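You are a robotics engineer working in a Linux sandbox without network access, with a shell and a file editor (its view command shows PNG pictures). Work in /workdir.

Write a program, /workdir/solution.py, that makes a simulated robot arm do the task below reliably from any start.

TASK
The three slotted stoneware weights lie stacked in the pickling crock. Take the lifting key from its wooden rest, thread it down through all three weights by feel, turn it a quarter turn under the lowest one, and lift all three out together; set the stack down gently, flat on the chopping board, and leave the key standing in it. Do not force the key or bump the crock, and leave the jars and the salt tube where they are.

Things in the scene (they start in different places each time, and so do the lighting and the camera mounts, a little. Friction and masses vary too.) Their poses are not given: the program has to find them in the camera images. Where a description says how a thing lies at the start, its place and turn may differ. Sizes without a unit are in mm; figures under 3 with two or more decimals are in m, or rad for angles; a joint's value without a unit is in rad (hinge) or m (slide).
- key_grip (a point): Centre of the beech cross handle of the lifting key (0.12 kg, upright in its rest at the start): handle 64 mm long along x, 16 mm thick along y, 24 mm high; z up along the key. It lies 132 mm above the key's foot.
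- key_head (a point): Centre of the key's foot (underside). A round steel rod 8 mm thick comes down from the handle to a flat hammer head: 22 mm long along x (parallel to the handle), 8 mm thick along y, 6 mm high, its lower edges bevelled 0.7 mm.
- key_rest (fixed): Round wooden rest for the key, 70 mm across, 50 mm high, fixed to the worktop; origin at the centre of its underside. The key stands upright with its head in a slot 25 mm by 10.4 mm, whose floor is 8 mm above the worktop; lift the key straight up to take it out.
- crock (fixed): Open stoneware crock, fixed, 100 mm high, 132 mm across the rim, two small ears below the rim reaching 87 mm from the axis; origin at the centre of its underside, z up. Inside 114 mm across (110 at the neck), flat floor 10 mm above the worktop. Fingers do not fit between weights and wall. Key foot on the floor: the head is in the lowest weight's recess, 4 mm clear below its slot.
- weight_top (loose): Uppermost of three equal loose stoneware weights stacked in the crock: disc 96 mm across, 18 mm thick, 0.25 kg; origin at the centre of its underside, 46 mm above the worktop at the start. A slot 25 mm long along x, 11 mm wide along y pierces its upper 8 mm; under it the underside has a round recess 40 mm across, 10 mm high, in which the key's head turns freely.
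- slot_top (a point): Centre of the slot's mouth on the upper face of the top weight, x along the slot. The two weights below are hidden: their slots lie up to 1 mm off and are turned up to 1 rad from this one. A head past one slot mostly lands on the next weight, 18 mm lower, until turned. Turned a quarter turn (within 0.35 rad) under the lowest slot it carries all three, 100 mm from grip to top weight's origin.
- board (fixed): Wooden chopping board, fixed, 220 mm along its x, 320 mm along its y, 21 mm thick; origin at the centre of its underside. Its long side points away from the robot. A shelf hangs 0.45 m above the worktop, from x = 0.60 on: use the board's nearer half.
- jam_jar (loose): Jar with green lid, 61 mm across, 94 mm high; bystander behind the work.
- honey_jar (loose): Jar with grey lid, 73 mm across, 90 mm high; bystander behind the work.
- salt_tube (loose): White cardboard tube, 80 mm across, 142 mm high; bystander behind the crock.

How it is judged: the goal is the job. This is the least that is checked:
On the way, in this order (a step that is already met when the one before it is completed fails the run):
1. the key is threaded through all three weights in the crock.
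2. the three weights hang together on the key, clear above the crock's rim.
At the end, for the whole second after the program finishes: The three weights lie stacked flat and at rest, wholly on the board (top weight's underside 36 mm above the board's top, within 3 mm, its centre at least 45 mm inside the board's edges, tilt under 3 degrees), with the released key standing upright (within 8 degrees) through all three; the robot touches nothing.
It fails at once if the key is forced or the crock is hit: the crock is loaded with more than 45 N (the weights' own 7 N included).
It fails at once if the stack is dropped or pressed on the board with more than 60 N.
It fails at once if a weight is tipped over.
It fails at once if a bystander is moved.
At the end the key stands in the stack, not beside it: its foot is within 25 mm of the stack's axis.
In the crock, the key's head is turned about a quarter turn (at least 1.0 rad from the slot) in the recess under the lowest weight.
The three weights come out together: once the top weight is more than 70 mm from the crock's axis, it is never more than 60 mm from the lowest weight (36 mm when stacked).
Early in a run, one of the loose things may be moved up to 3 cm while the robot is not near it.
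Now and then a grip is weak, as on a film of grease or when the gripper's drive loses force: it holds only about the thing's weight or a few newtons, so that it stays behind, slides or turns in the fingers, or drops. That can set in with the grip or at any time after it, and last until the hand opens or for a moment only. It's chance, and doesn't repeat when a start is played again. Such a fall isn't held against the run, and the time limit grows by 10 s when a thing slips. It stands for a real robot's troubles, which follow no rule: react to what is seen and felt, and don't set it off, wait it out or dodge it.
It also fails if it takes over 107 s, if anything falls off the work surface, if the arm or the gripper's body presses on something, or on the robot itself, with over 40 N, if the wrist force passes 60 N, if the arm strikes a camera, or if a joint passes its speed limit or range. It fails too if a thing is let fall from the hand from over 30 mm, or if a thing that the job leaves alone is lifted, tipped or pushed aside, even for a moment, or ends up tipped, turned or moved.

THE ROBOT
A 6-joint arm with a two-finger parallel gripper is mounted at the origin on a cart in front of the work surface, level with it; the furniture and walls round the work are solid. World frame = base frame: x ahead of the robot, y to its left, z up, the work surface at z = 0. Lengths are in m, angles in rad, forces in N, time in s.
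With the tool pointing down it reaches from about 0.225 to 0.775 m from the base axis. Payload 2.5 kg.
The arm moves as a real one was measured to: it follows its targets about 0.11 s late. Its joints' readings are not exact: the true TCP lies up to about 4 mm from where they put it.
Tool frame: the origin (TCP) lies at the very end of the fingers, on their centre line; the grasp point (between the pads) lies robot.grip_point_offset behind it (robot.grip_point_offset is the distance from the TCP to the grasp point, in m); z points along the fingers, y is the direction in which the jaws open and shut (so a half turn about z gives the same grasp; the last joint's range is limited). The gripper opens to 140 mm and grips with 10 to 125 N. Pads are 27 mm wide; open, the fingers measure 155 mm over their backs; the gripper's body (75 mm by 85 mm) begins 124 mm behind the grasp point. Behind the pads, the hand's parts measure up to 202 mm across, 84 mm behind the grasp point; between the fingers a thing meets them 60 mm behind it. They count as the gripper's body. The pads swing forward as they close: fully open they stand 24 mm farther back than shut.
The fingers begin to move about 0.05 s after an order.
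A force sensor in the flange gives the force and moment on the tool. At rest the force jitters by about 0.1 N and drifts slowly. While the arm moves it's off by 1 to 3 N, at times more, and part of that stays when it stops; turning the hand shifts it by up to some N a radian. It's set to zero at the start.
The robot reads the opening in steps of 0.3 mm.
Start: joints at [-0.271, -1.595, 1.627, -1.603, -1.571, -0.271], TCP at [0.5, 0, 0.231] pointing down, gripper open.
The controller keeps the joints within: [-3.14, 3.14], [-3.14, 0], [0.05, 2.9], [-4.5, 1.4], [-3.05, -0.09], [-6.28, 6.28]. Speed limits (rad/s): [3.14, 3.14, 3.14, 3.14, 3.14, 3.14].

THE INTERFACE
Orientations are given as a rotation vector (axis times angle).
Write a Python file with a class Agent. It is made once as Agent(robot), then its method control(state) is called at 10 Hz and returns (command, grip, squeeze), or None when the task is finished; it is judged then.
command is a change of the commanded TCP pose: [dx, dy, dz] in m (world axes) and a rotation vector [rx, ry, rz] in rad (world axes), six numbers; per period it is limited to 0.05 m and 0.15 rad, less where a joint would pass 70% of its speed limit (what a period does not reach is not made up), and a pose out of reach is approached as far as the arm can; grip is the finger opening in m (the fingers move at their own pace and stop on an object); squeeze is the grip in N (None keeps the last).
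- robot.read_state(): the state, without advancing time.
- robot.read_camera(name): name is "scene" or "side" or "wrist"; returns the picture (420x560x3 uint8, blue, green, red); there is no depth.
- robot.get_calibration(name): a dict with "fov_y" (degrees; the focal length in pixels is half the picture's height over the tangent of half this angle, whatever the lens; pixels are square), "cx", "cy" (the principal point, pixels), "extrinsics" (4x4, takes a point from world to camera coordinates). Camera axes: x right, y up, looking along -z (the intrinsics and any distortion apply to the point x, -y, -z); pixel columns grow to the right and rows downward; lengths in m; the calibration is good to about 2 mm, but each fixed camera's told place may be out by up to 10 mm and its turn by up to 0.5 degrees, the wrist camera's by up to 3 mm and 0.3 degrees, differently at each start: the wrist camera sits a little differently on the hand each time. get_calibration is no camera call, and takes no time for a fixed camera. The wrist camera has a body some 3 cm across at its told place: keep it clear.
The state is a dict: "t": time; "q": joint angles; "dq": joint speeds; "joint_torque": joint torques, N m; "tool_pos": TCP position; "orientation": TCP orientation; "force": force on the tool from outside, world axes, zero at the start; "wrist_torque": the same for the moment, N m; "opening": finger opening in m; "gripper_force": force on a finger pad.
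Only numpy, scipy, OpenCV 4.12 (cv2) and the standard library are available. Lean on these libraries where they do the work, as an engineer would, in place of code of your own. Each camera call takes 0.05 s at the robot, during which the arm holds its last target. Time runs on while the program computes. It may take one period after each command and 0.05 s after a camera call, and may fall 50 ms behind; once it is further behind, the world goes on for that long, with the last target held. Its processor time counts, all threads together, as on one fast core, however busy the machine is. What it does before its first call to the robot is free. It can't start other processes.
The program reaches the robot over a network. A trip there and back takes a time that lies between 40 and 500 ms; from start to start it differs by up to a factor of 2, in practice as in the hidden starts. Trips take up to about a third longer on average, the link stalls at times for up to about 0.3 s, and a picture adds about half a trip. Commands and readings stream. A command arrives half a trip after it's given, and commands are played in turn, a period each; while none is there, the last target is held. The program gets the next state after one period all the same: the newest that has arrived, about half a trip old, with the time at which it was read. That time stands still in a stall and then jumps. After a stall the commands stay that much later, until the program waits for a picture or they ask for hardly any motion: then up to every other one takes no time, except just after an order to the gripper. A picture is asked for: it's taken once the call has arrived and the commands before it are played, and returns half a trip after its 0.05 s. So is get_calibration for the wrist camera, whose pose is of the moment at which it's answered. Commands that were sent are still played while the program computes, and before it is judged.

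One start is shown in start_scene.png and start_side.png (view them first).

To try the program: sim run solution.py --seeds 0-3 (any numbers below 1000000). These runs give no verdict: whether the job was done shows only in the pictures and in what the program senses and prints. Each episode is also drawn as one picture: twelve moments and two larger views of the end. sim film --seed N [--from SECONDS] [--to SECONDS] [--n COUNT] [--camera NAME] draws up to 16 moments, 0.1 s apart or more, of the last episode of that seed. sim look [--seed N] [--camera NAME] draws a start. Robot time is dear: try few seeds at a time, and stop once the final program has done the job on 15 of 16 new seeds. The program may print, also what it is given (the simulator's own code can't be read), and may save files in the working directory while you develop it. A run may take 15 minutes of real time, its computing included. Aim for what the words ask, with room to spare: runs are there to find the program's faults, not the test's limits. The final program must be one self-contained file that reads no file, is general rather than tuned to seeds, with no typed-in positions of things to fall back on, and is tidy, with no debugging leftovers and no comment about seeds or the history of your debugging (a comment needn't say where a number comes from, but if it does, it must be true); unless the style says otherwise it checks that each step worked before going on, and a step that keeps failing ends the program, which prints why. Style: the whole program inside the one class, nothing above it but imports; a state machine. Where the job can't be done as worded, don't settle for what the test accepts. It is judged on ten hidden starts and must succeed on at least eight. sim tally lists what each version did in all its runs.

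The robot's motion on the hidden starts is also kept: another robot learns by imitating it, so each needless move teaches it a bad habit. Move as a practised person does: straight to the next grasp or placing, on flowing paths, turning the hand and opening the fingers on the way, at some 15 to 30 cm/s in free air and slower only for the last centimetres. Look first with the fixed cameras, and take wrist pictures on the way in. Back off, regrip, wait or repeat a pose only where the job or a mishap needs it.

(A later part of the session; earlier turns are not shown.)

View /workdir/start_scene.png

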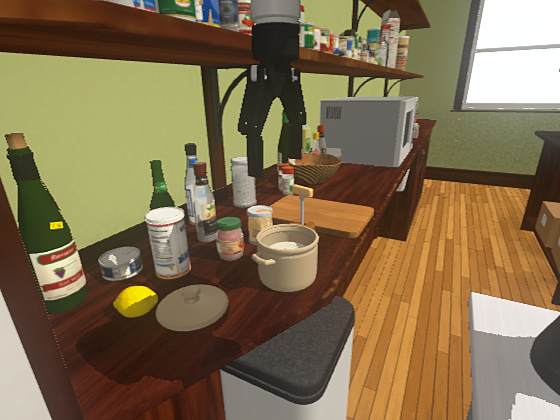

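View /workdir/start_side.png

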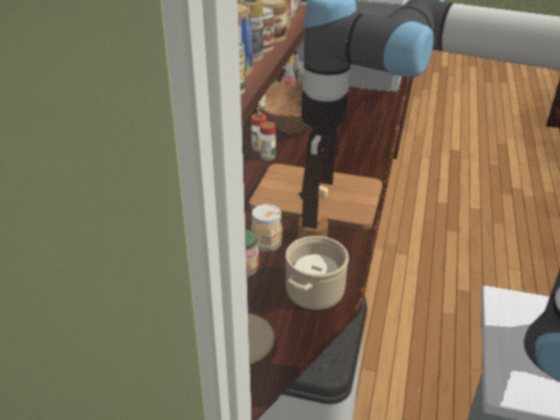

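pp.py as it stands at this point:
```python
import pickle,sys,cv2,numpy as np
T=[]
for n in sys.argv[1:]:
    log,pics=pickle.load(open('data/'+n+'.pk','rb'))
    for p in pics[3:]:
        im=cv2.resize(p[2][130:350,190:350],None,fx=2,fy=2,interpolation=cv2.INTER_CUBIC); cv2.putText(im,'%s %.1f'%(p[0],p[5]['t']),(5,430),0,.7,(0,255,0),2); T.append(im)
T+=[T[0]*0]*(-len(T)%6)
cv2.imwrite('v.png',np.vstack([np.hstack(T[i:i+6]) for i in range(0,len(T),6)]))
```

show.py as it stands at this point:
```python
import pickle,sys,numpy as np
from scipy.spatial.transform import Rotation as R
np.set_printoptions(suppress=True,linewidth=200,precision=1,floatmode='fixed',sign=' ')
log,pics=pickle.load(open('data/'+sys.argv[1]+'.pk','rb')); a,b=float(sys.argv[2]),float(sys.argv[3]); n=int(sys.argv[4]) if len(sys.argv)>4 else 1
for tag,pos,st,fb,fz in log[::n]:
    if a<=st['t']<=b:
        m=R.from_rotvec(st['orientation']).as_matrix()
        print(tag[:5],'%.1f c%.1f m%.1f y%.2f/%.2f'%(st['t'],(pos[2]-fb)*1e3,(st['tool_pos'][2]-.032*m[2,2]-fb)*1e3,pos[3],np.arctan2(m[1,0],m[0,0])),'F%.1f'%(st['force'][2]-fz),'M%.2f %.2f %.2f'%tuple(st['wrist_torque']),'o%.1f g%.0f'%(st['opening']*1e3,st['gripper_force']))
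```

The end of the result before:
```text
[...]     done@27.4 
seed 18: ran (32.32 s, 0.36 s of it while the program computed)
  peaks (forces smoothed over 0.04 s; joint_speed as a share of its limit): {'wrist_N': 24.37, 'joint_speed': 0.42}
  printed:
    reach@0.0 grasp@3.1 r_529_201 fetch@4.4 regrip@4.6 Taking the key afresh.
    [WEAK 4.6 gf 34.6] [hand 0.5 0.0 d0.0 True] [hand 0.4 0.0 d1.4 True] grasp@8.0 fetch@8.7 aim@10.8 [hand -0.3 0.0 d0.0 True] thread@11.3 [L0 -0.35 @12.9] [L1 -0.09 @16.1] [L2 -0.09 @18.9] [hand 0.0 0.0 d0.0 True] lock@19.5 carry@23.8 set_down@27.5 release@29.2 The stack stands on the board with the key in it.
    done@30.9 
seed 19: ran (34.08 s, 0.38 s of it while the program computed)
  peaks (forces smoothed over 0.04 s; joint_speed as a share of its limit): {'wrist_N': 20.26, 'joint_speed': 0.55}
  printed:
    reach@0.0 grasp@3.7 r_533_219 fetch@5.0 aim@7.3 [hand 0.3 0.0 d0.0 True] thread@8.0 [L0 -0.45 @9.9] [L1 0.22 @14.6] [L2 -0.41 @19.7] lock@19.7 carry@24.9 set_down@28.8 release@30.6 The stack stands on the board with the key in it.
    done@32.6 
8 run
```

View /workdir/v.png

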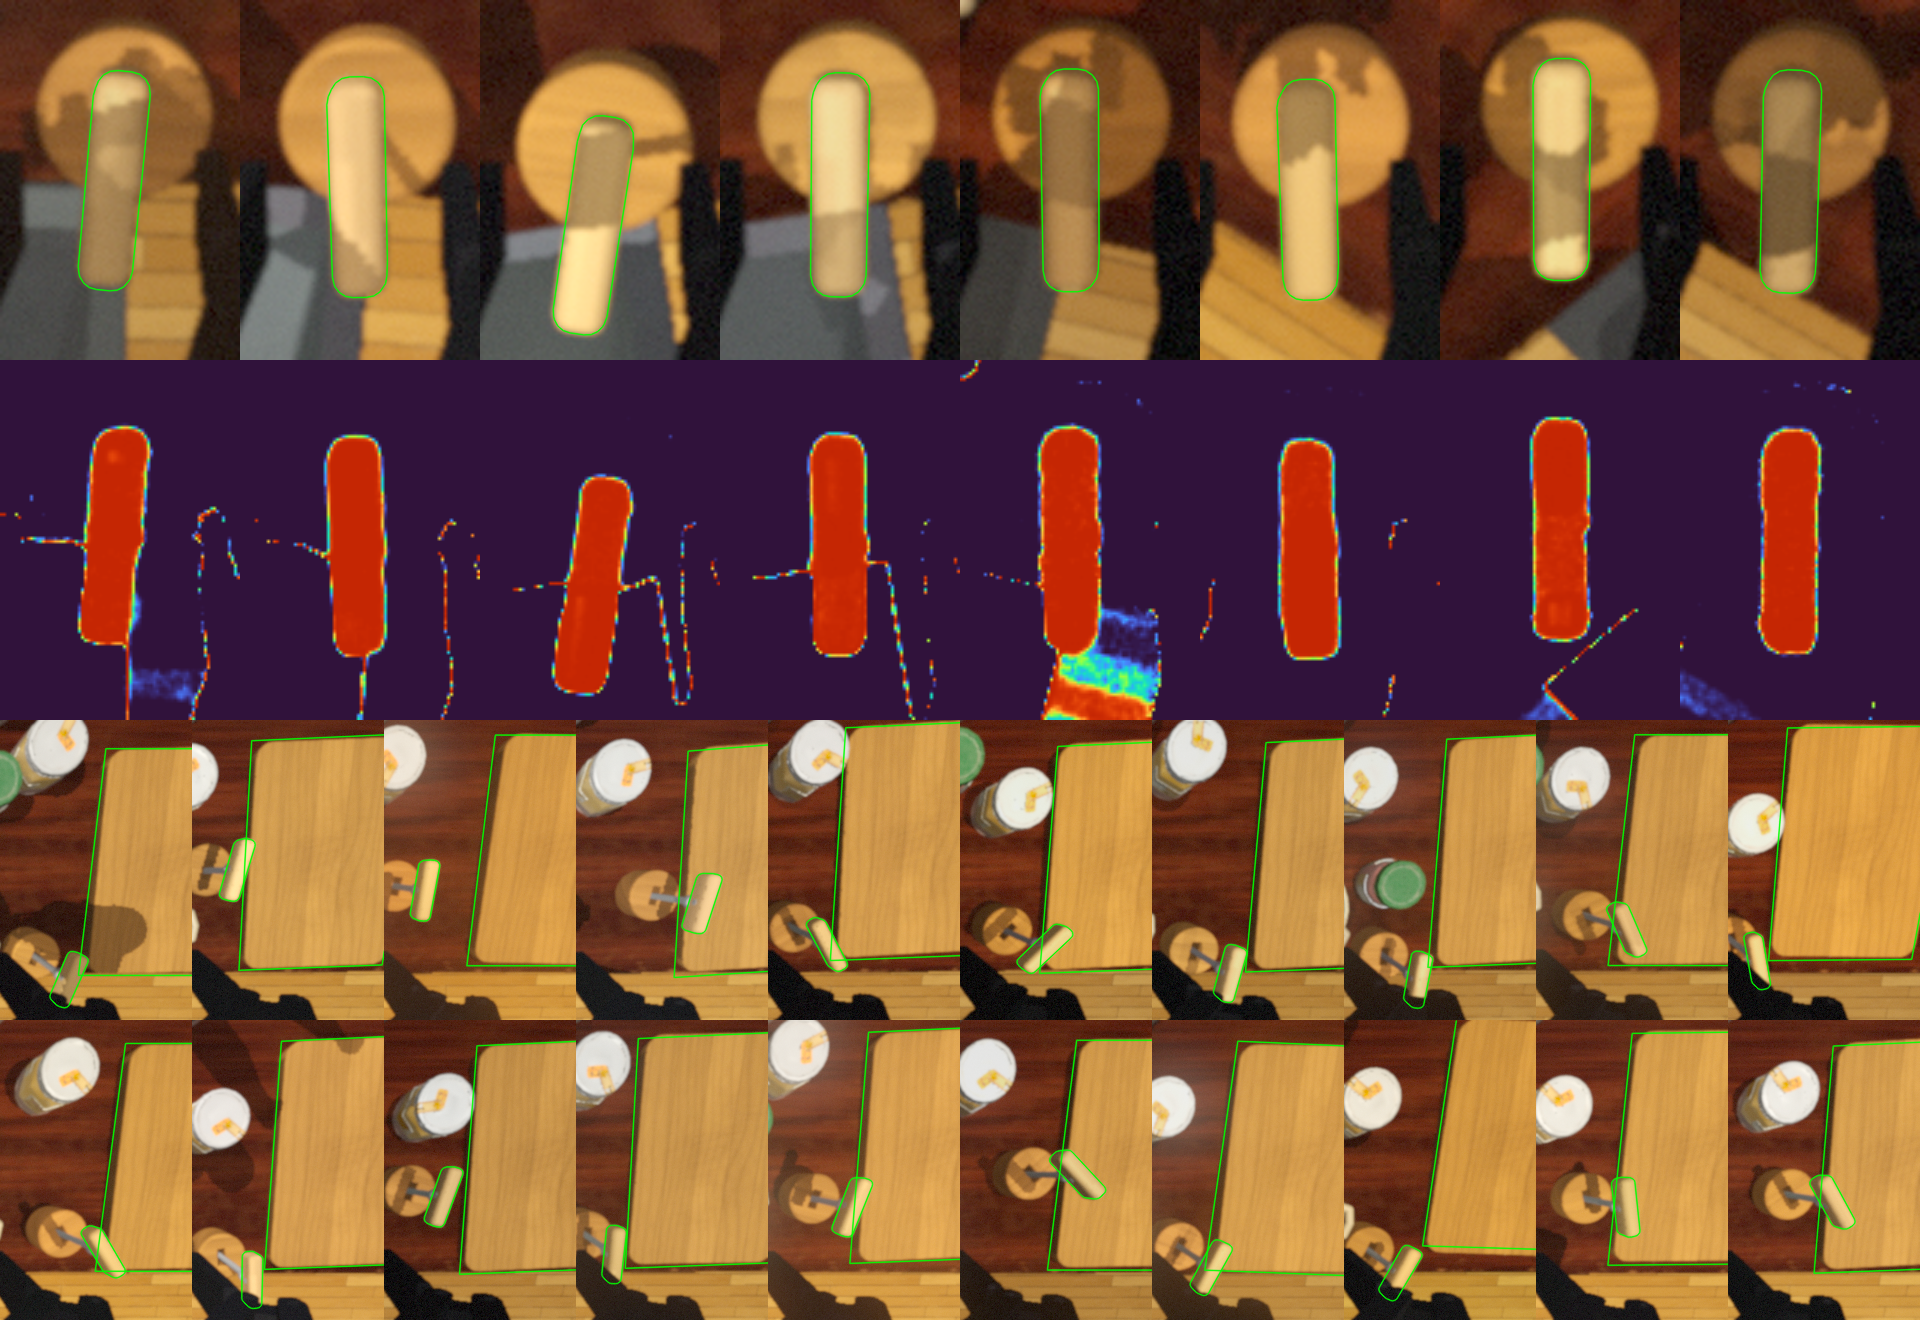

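```bash
cd /workdir; python3 pp.py r_474_147; python3 show.py r_474_147 4.6 5.4; python3 show.py r_474_147 11 18; for r in r_537_167 r_460_174 r_451_171 r_529_201 r_533_219; do echo $r; python3 show.py $r 0 40 | grep -E 'F(1[5-9]|2[0-9])\.' | head -4; done;  python3 show.py r_460_174 8 13.2; python3 show.py r_460_174 18 22
```

View /workdir/v.png

```text
fetch 4.7 c92.9 m36.8 y-0.01/-0.01 F-3.1 M0.01 -0.03 -0.02 o14.6 g49
fetch 4.8 c103.0 m52.8 y-0.02/-0.01 F-1.8 M0.01 -0.00 -0.01 o14.6 g49
fetch 4.9 c107.4 m72.5 y-0.06/-0.01 F-1.1 M-0.01 -0.02 -0.03 o15.6 g12
fetch 5.0 c108.0 m88.3 y-0.12/-0.01 F-0.5 M-0.02 0.01 -0.01 o14.2 g55
fetch 5.0 c108.0 m98.9 y-0.22/-0.02 F0.1 M-0.07 0.03 -0.02 o14.2 g55
fetch 5.2 c108.0 m105.6 y-0.34/-0.05 F-0.1 M-0.10 0.03 -0.01 o14.2 g55
fetch 5.3 c108.0 m107.5 y-0.47/-0.11 F-0.4 M-0.10 0.05 -0.01 o14.2 g55
fetch 5.4 c108.0 m107.8 y-0.60/-0.20 F-0.1 M-0.08 0.02 0.00 o14.2 g55
regri 11.1 c43.6 m44.8 y-1.01/-1.01 F0.0 M0.01 0.00 -0.10 o14.2 g55
regri 11.2 c43.4 m44.6 y-1.01/-1.01 F0.2 M0.01 0.01 -0.10 o14.2 g55
regri 11.2 c43.2 m44.4 y-1.01/-1.01 F0.4 M0.02 0.02 -0.08 o14.2 g55
regri 11.3 c42.9 m44.1 y-1.01/-1.01 F3.1 M0.02 0.13 -0.08 o14.2 g56
regri 11.4 c43.9 m43.9 y-1.01/-1.01 F6.6 M0.11 0.44 -0.09 o14.2 g56
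regri 11.5 c43.9 m43.8 y-1.01/-1.01 F7.8 M0.16 0.58 -0.07 o14.2 g56
regri 11.7 c43.9 m43.7 y-1.01/-1.01 F10.2 M0.19 0.74 -0.08 o14.2 g56
regri 11.8 c43.9 m43.4 y-1.01/-1.01 F0.8 M0.02 0.00 -0.08 o26.8 g0
regri 11.8 c43.9 m43.7 y-1.01/-1.01 F1.3 M0.01 0.00 -0.07 o28.1 g0
grasp 11.9 c43.1 m43.8 y-1.01/-1.01 F1.3 M0.01 0.01 -0.09 o28.1 g0
grasp 12.4 c40.5 m43.9 y-1.01/-1.01 F1.0 M0.00 0.01 -0.08 o28.1 g0
grasp 12.6 c38.4 m43.8 y-1.01/-1.01 F1.4 M0.00 0.01 -0.07 o28.1 g0
grasp 12.7 c38.1 m43.1 y-1.01/-1.01 F1.7 M-0.00 0.00 -0.09 o28.1 g0
grasp 12.7 c38.1 m41.3 y-1.01/-1.01 F1.4 M0.00 0.00 -0.08 o28.1 g0
grasp 12.8 c38.1 m39.1 y-1.01/-1.01 F1.7 M0.02 0.03 -0.06 o28.1 g0
grasp 12.9 c38.1 m38.3 y-1.01/-1.01 F2.4 M0.03 0.03 -0.07 o25.8 g0
threa 13.1 c46.4 m46.1 y-1.01/-1.01 F4.4 M0.11 0.15 -0.07 o14.6 g50
threa 13.1 c47.5 m46.1 y-1.01/-1.01 F4.3 M0.11 0.16 -0.08 o14.6 g50
threa 13.2 c48.0 m46.2 y-1.01/-1.01 F3.9 M0.12 0.11 -0.08 o14.6 g50
threa 13.3 c48.0 m46.4 y-1.01/-1.01 F1.5 M0.06 -0.00 -0.07 o14.6 g49
threa 13.4 c48.0 m47.1 y-1.01/-1.01 F0.9 M0.03 0.02 -0.07 o14.6 g49
threa 13.6 c48.0 m47.7 y-1.01/-1.01 F1.0 M0.04 0.02 -0.08 o14.6 g49
threa 13.7 c46.0 m47.9 y-1.01/-1.01 F0.9 M0.04 0.02 -0.08 o14.6 g49
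threa 13.8 c46.0 m47.9 y-1.01/-1.01 F0.9 M0.02 0.01 -0.08 o14.6 g49
threa 13.8 c46.0 m47.8 y-1.01/-1.01 F1.0 M0.02 0.01 -0.08 o14.6 g49
threa 13.9 c45.4 m46.6 y-1.01/-1.01 F-0.1 M0.02 0.02 -0.06 o14.6 g49
threa 14.1 c44.9 m46.1 y-1.01/-1.01 F3.8 M0.07 0.23 -0.07 o14.6 g50
threa 14.2 c44.9 m46.1 y-0.96/-1.01 F4.1 M0.10 0.32 -0.07 o14.6 g50
threa 14.2 c44.9 m45.9 y-0.91/-1.01 F8.5 M0.20 0.62 -0.07 o14.6 g50
threa 14.3 c45.1 m45.7 y-0.86/-1.01 F12.2 M0.29 0.96 -0.10 o14.6 g51
threa 14.4 c45.1 m45.7 y-0.81/-0.98 F11.2 M0.09 0.67 -0.11 o14.6 g51
regri 14.6 c45.1 m45.5 y-0.81/-0.93 F3.8 M-0.05 0.09 -0.10 o15.3 g34
regri 14.7 c45.1 m45.2 y-0.81/-0.88 F1.3 M-0.07 0.11 -0.07 o15.9 g8
regri 14.8 c44.0 m45.1 y-0.81/-0.83 F2.2 M-0.06 0.12 -0.05 o15.9 g8
regri 15.2 c44.0 m45.2 y-0.81/-0.81 F3.9 M-0.01 0.22 -0.06 o14.6 g54
regri 15.3 c45.2 m45.2 y-0.81/-0.81 F6.0 M0.02 0.36 -0.06 o14.6 g54
regri 15.4 c45.2 m44.9 y-0.81/-0.81 F12.3 M0.18 0.87 -0.07 o14.6 g55
regri 15.5 c45.2 m44.7 y-0.81/-0.81 F1.2 M0.03 -0.04 -0.06 o18.6 g0
regri 15.6 c45.2 m44.9 y-0.81/-0.81 F1.2 M0.00 0.01 -0.05 o35.9 g0
regri 15.7 c45.2 m45.1 y-0.81/-0.81 F1.0 M0.03 0.01 -0.05 o35.9 g0
grasp 15.8 c45.3 m45.2 y-0.81/-0.81 F1.5 M0.00 -0.00 -0.07 o35.9 g0
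grasp 16.3 c45.8 m45.2 y-0.81/-0.81 F1.3 M-0.00 0.00 -0.06 o35.9 g0
grasp 16.4 c46.0 m45.2 y-0.81/-0.81 F1.4 M0.00 -0.00 -0.06 o35.9 g0
grasp 16.5 c46.0 m45.3 y-0.81/-0.81 F1.4 M0.01 0.01 -0.06 o35.9 g0
grasp 16.6 c46.0 m45.7 y-0.81/-0.81 F1.3 M0.00 -0.01 -0.06 o35.9 g0
grasp 16.7 c46.0 m45.9 y-0.81/-0.81 F1.5 M0.00 -0.00 -0.07 o35.3 g0
grasp 16.8 c46.0 m46.0 y-0.81/-0.81 F1.3 M0.02 0.00 -0.07 o9.5 g0
grasp 16.9 c46.0 m46.0 y-0.81/-0.81 F1.2 M0.01 0.00 -0.08 o0.0 g0
grasp 17.0 c46.0 m46.0 y-0.81/-0.81 F1.3 M0.01 -0.01 -0.07 o0.0 g0
grasp 17.1 c46.0 m46.0 y-0.81/-0.81 F1.0 M0.01 0.00 -0.07 o0.0 g0
grasp 17.2 c46.0 m46.0 y-0.81/-0.81 F1.8 M-0.00 0.01 -0.08 o0.0 g0
grasp 17.3 c46.0 m46.0 y-0.81/-0.81 F1.2 M0.00 0.00 -0.07 o0.0 g0
grasp 17.4 c46.0 m46.0 y-0.81/-0.81 F1.2 M0.01 0.00 -0.07 o0.0 g0
grasp 17.5 c46.0 m46.0 y-0.81/-0.81 F1.6 M0.01 0.00 -0.07 o0.0 g0
grasp 17.6 c46.0 m46.0 y-0.81/-0.81 F1.2 M0.00 -0.01 -0.08 o0.0 g0
searc 17.7 c47.9 m46.0 y-0.81/-0.81 F1.3 M0.01 0.00 -0.08 o0.0 g0
searc 17.8 c57.5 m46.0 y-0.81/-0.81 F1.3 M0.01 -0.01 -0.07 o0.0 g0
searc 17.9 c73.6 m46.0 y-0.81/-0.81 F1.0 M0.01 -0.00 -0.08 o1.0 g0
searc 18.0 c89.8 m47.7 y-0.81/-0.81 F0.5 M0.01 0.02 -0.06 o26.4 g0
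r_537_167
relea 29.7 c20.9 m20.7 y0.84/0.84 F17.6 M1.18 1.12 0.02 o14.6 g52
relea 29.8 c20.9 m20.6 y0.84/0.84 F23.3 M1.66 1.58 0.02 o14.6 g52
r_460_174
relea 26.6 c20.4 m20.3 y-0.82/-0.82 F21.3 M1.57 1.57 -0.03 o14.6 g52
r_451_171
relea 25.7 c20.2 m20.0 y-1.17/-1.17 F18.1 M1.23 1.36 0.02 o14.6 g52
relea 25.8 c20.2 m20.0 y-1.17/-1.17 F21.6 M1.53 1.67 0.02 o14.9 g52
r_529_201
relea 29.2 c20.6 m20.6 y1.48/1.48 F15.7 M1.34 1.02 0.11 o14.6 g51
relea 29.3 c20.6 m20.5 y1.48/1.48 F24.2 M1.92 1.63 0.09 o14.6 g52
r_533_219
relea 30.8 c20.8 m20.7 y1.16/1.16 F15.0 M1.21 0.98 -0.01 o14.6 g51
relea 30.9 c20.8 m20.5 y1.16/1.16 F22.9 M1.81 1.53 -0.00 o14.6 g52
threa 8.1 c61.5 m62.7 y0.35/0.35 F0.1 M-0.01 -0.03 0.02 o14.9 g49
threa 8.2 c61.3 m62.5 y0.35/0.35 F-0.1 M-0.01 -0.03 0.02 o14.9 g49
threa 8.3 c60.9 m62.1 y0.35/0.35 F0.1 M-0.00 -0.03 0.03 o14.9 g49
threa 8.4 c59.1 m61.6 y0.35/0.35 F0.0 M-0.00 -0.02 0.02 o14.9 g49
threa 8.5 c58.8 m61.3 y0.35/0.35 F-0.3 M0.01 -0.01 0.01 o14.9 g49
threa 8.6 c58.4 m60.9 y0.35/0.35 F0.2 M0.01 -0.00 -0.00 o14.9 g49
threa 8.7 c57.1 m59.6 y0.35/0.35 F-0.6 M0.00 0.01 -0.00 o14.9 g49
threa 8.8 c56.3 m58.8 y0.35/0.35 F-0.2 M-0.00 -0.02 0.01 o14.9 g49
threa 8.9 c55.9 m58.4 y0.35/0.35 F0.4 M-0.00 -0.03 0.01 o14.9 g49
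threa 9.0 c54.9 m57.4 y0.35/0.35 F-0.0 M-0.00 -0.02 0.00 o14.9 g49
threa 9.1 c54.0 m56.5 y0.35/0.35 F-0.2 M0.00 -0.03 0.02 o14.9 g49
threa 9.2 c53.4 m55.9 y0.35/0.35 F0.2 M0.00 -0.02 0.01 o14.9 g49
threa 9.3 c52.6 m55.1 y0.35/0.35 F0.1 M-0.01 -0.03 0.02 o14.9 g49
threa 9.4 c51.8 m54.3 y0.35/0.35 F0.0 M-0.00 -0.03 0.02 o14.9 g49
threa 9.5 c51.0 m53.5 y0.35/0.35 F0.3 M0.00 -0.02 0.02 o14.9 g49
threa 9.6 c50.3 m52.8 y0.35/0.35 F0.2 M-0.01 -0.01 0.01 o14.9 g49
threa 9.7 c49.5 m52.0 y0.35/0.35 F0.2 M-0.01 -0.00 0.00 o14.9 g49
threa 9.8 c48.7 m51.2 y0.35/0.35 F0.0 M-0.01 -0.01 0.01 o14.9 g49
threa 9.9 c48.0 m50.5 y0.35/0.35 F1.1 M-0.04 0.00 -0.00 o14.9 g49
threa 10.0 c47.2 m49.7 y0.35/0.35 F0.3 M-0.03 -0.01 0.01 o14.9 g49
threa 10.1 c46.4 m48.9 y0.35/0.35 F-0.1 M-0.01 -0.02 0.02 o14.9 g49
threa 10.2 c46.0 m48.1 y0.35/0.35 F0.1 M-0.00 -0.02 0.02 o14.9 g49
threa 10.3 c46.0 m47.3 y0.35/0.35 F-0.1 M0.01 -0.02 0.01 o14.9 g49
threa 10.4 c45.4 m46.6 y0.35/0.35 F-0.4 M0.01 -0.02 0.01 o14.9 g49
threa 10.5 c44.9 m46.1 y0.35/0.35 F1.9 M0.08 0.06 0.01 o14.9 g49
threa 10.6 c44.8 m46.0 y0.35/0.35 F3.5 M0.13 0.24 0.02 o14.9 g49
threa 10.7 c44.8 m45.9 y0.40/0.35 F8.5 M0.26 0.60 0.02 o14.9 g50
threa 10.8 c45.2 m45.8 y0.45/0.35 F13.5 M0.43 1.05 0.02 o14.9 g50
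threa 10.9 c45.1 m45.7 y0.50/0.35 F14.7 M0.34 1.06 -0.01 o14.9 g51
threa 11.0 c45.2 m45.8 y0.55/0.39 F12.5 M0.14 0.35 -0.01 o14.9 g50
threa 11.1 c45.2 m45.8 y0.60/0.43 F8.8 M-0.03 -0.07 0.01 o14.9 g50
threa 11.2 c45.2 m45.8 y0.65/0.48 F8.1 M-0.06 -0.16 0.03 o14.9 g50
threa 11.3 c45.2 m45.8 y0.70/0.53 F7.8 M-0.08 -0.19 0.03 o14.9 g50
threa 11.4 c45.2 m45.8 y0.75/0.58 F7.7 M-0.06 -0.20 0.02 o14.9 g50
threa 11.5 c45.2 m45.8 y0.80/0.63 F7.7 M-0.10 -0.19 0.02 o14.9 g50
threa 11.6 c45.2 m45.8 y0.85/0.68 F7.7 M-0.07 -0.21 0.02 o14.9 g50
threa 11.7 c45.2 m45.8 y0.90/0.73 F7.1 M-0.10 -0.22 0.02 o14.9 g50
threa 11.8 c45.2 m45.8 y0.95/0.78 F7.2 M-0.11 -0.25 0.04 o14.9 g50
threa 11.9 c45.2 m45.8 y1.00/0.83 F8.0 M-0.10 -0.26 0.04 o14.9 g50
threa 12.0 c45.1 m45.7 y1.05/0.88 F7.1 M-0.13 -0.28 0.03 o14.9 g50
threa 12.1 c45.1 m45.7 y1.10/0.93 F7.2 M-0.18 -0.33 0.02 o14.9 g50
threa 12.2 c45.1 m45.7 y1.15/0.98 F6.6 M-0.19 -0.41 0.04 o14.9 g50
threa 12.3 c45.1 m45.7 y1.20/1.03 F6.4 M-0.27 -0.44 0.04 o14.9 g50
threa 12.4 c45.0 m45.6 y1.25/1.08 F6.2 M-0.29 -0.49 0.05 o14.9 g50
threa 12.5 c45.0 m45.6 y1.30/1.13 F5.6 M-0.24 -0.47 0.07 o14.9 g49
threa 12.6 c44.2 m45.4 y1.26/1.18 F3.4 M-0.13 -0.40 0.06 o14.9 g49
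threa 12.7 c43.9 m45.1 y1.26/1.23 F-0.8 M0.08 -0.07 0.08 o14.9 g49
threa 12.8 c43.7 m44.9 y1.26/1.28 F-0.5 M0.06 -0.13 0.11 o14.9 g49
threa 12.9 c43.2 m44.4 y1.26/1.27 F-0.2 M0.07 -0.10 0.08 o14.9 g49
threa 13.0 c41.4 m43.9 y1.26/1.26 F0.0 M0.07 -0.11 0.09 o14.9 g49
threa 13.1 c41.1 m43.6 y1.26/1.26 F-0.1 M0.07 -0.10 0.11 o14.9 g49
threa 13.2 c40.7 m43.2 y1.26/1.26 F0.6 M0.06 -0.09 0.08 o14.9 g49
lock 18.1 c13.9 m16.4 y0.75/0.75 F-0.1 M-0.00 -0.06 0.05 o14.9 g49
lock 18.2 c13.1 m15.6 y0.75/0.75 F0.5 M-0.01 -0.06 0.04 o14.9 g49
lock 18.3 c12.4 m14.9 y0.75/0.75 F0.0 M-0.00 -0.06 0.05 o14.9 g49
lock 18.4 c11.6 m14.1 y0.75/0.75 F0.0 M0.01 -0.06 0.05 o14.9 g49
lock 18.5 c10.8 m13.3 y0.75/0.75 F-0.1 M0.02 -0.06 0.04 o14.9 g49
lock 18.6 c10.0 m12.5 y0.75/0.75 F0.3 M-0.01 -0.06 0.04 o14.9 g49
lock 18.7 c10.0 m11.8 y0.75/0.75 F0.7 M-0.00 -0.05 0.03 o14.9 g49
lock 18.8 c9.8 m11.0 y0.75/0.75 F-0.0 M0.01 -0.06 0.04 o14.9 g49
lock 18.9 c9.2 m10.4 y0.75/0.75 F-0.4 M0.01 -0.05 0.03 o14.9 g49
lock 19.0 c8.9 m10.1 y0.75/0.75 F3.6 M0.12 0.21 0.04 o14.9 g49
lock 19.1 c10.3 m10.0 y0.75/0.75 F6.8 M0.23 0.49 0.03 o14.9 g50
lock 19.2 c11.1 m10.0 y0.75/0.75 F13.2 M0.43 1.05 0.03 o14.9 g50
lock 19.3 c11.4 m9.9 y0.74/0.75 F14.9 M0.49 1.27 0.03 o14.9 g51
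lock 19.4 c11.4 m10.2 y0.72/0.75 F-0.6 M0.05 -0.06 0.03 o14.9 g49
lock 19.5 c11.4 m10.7 y0.68/0.75 F0.1 M0.04 -0.05 0.03 o14.9 g49
lock 19.6 c11.4 m11.1 y0.62/0.74 F-0.3 M0.02 -0.06 0.05 o14.9 g49
lock 19.7 c11.4 m11.3 y0.55/0.72 F-0.0 M0.01 -0.06 0.05 o14.9 g49
lock 19.8 c11.4 m11.3 y0.45/0.69 F-0.1 M-0.01 -0.08 0.06 o14.9 g49
lock 19.9 c11.4 m11.3 y0.34/0.64 F-0.4 M0.01 -0.05 0.03 o14.9 g49
lock 20.0 c11.4 m11.3 y0.22/0.57 F-1.0 M0.06 -0.08 0.04 o14.9 g49
lock 20.1 c11.4 m11.3 y0.09/0.48 F0.2 M-0.04 -0.03 0.04 o14.9 g49
lock 20.2 c11.4 m11.3 y-0.04/0.38 F-1.0 M0.01 0.01 0.00 o14.9 g49
lock 20.3 c11.4 m11.3 y-0.18/0.26 F0.2 M0.00 -0.01 0.01 o14.9 g49
lock 20.4 c11.4 m11.3 y-0.31/0.14 F0.1 M-0.02 -0.00 0.00 o14.9 g49
lock 20.5 c11.4 m11.3 y-0.43/0.00 F0.0 M-0.03 -0.01 0.01 o14.9 g49
lock 20.6 c11.4 m11.3 y-0.53/-0.13 F0.3 M-0.03 0.00 0.00 o14.9 g49
lock 20.7 c11.4 m11.3 y-0.63/-0.26 F1.0 M-0.02 0.05 -0.01 o14.9 g49
lock 20.8 c11.4 m11.3 y-0.70/-0.38 F-0.2 M-0.01 0.07 -0.01 o14.9 g49
lock 20.9 c11.4 m11.3 y-0.76/-0.49 F-0.8 M-0.02 0.09 0.01 o14.9 g49
lock 21.0 c11.4 m11.3 y-0.79/-0.59 F-0.6 M-0.01 0.08 -0.00 o14.9 g49
lock 21.1 c11.4 m11.3 y-0.81/-0.67 F-0.9 M0.04 0.07 -0.05 o14.9 g49
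lock 21.2 c11.4 m11.3 y-0.82/-0.73 F0.2 M-0.00 0.11 -0.01 o14.9 g49
lock 21.3 c11.4 m11.3 y-0.82/-0.78 F-0.3 M0.01 0.10 -0.01 o14.9 g49
carry 21.4 c12.0 m11.3 y-0.82/-0.80 F0.0 M-0.01 0.12 -0.00 o14.9 g49
carry 21.5 c14.3 m11.3 y-0.82/-0.82 F-0.3 M0.02 0.09 -0.01 o14.9 g49
carry 21.6 c16.5 m11.3 y-0.82/-0.82 F-0.3 M0.02 0.09 -0.00 o14.9 g49
carry 21.7 c20.3 m11.8 y-0.82/-0.82 F-0.0 M0.02 0.09 -0.01 o14.9 g49
carry 21.8 c28.6 m13.5 y-0.82/-0.82 F-0.0 M0.02 0.10 -0.01 o14.9 g49
carry 21.9 c41.2 m15.2 y-0.82/-0.82 F-8.7 M0.18 0.29 -0.02 o14.6 g49
carry 22.0 c56.9 m18.5 y-0.82/-0.82 F-9.5 M-0.03 0.13 -0.01 o14.6 g49
```

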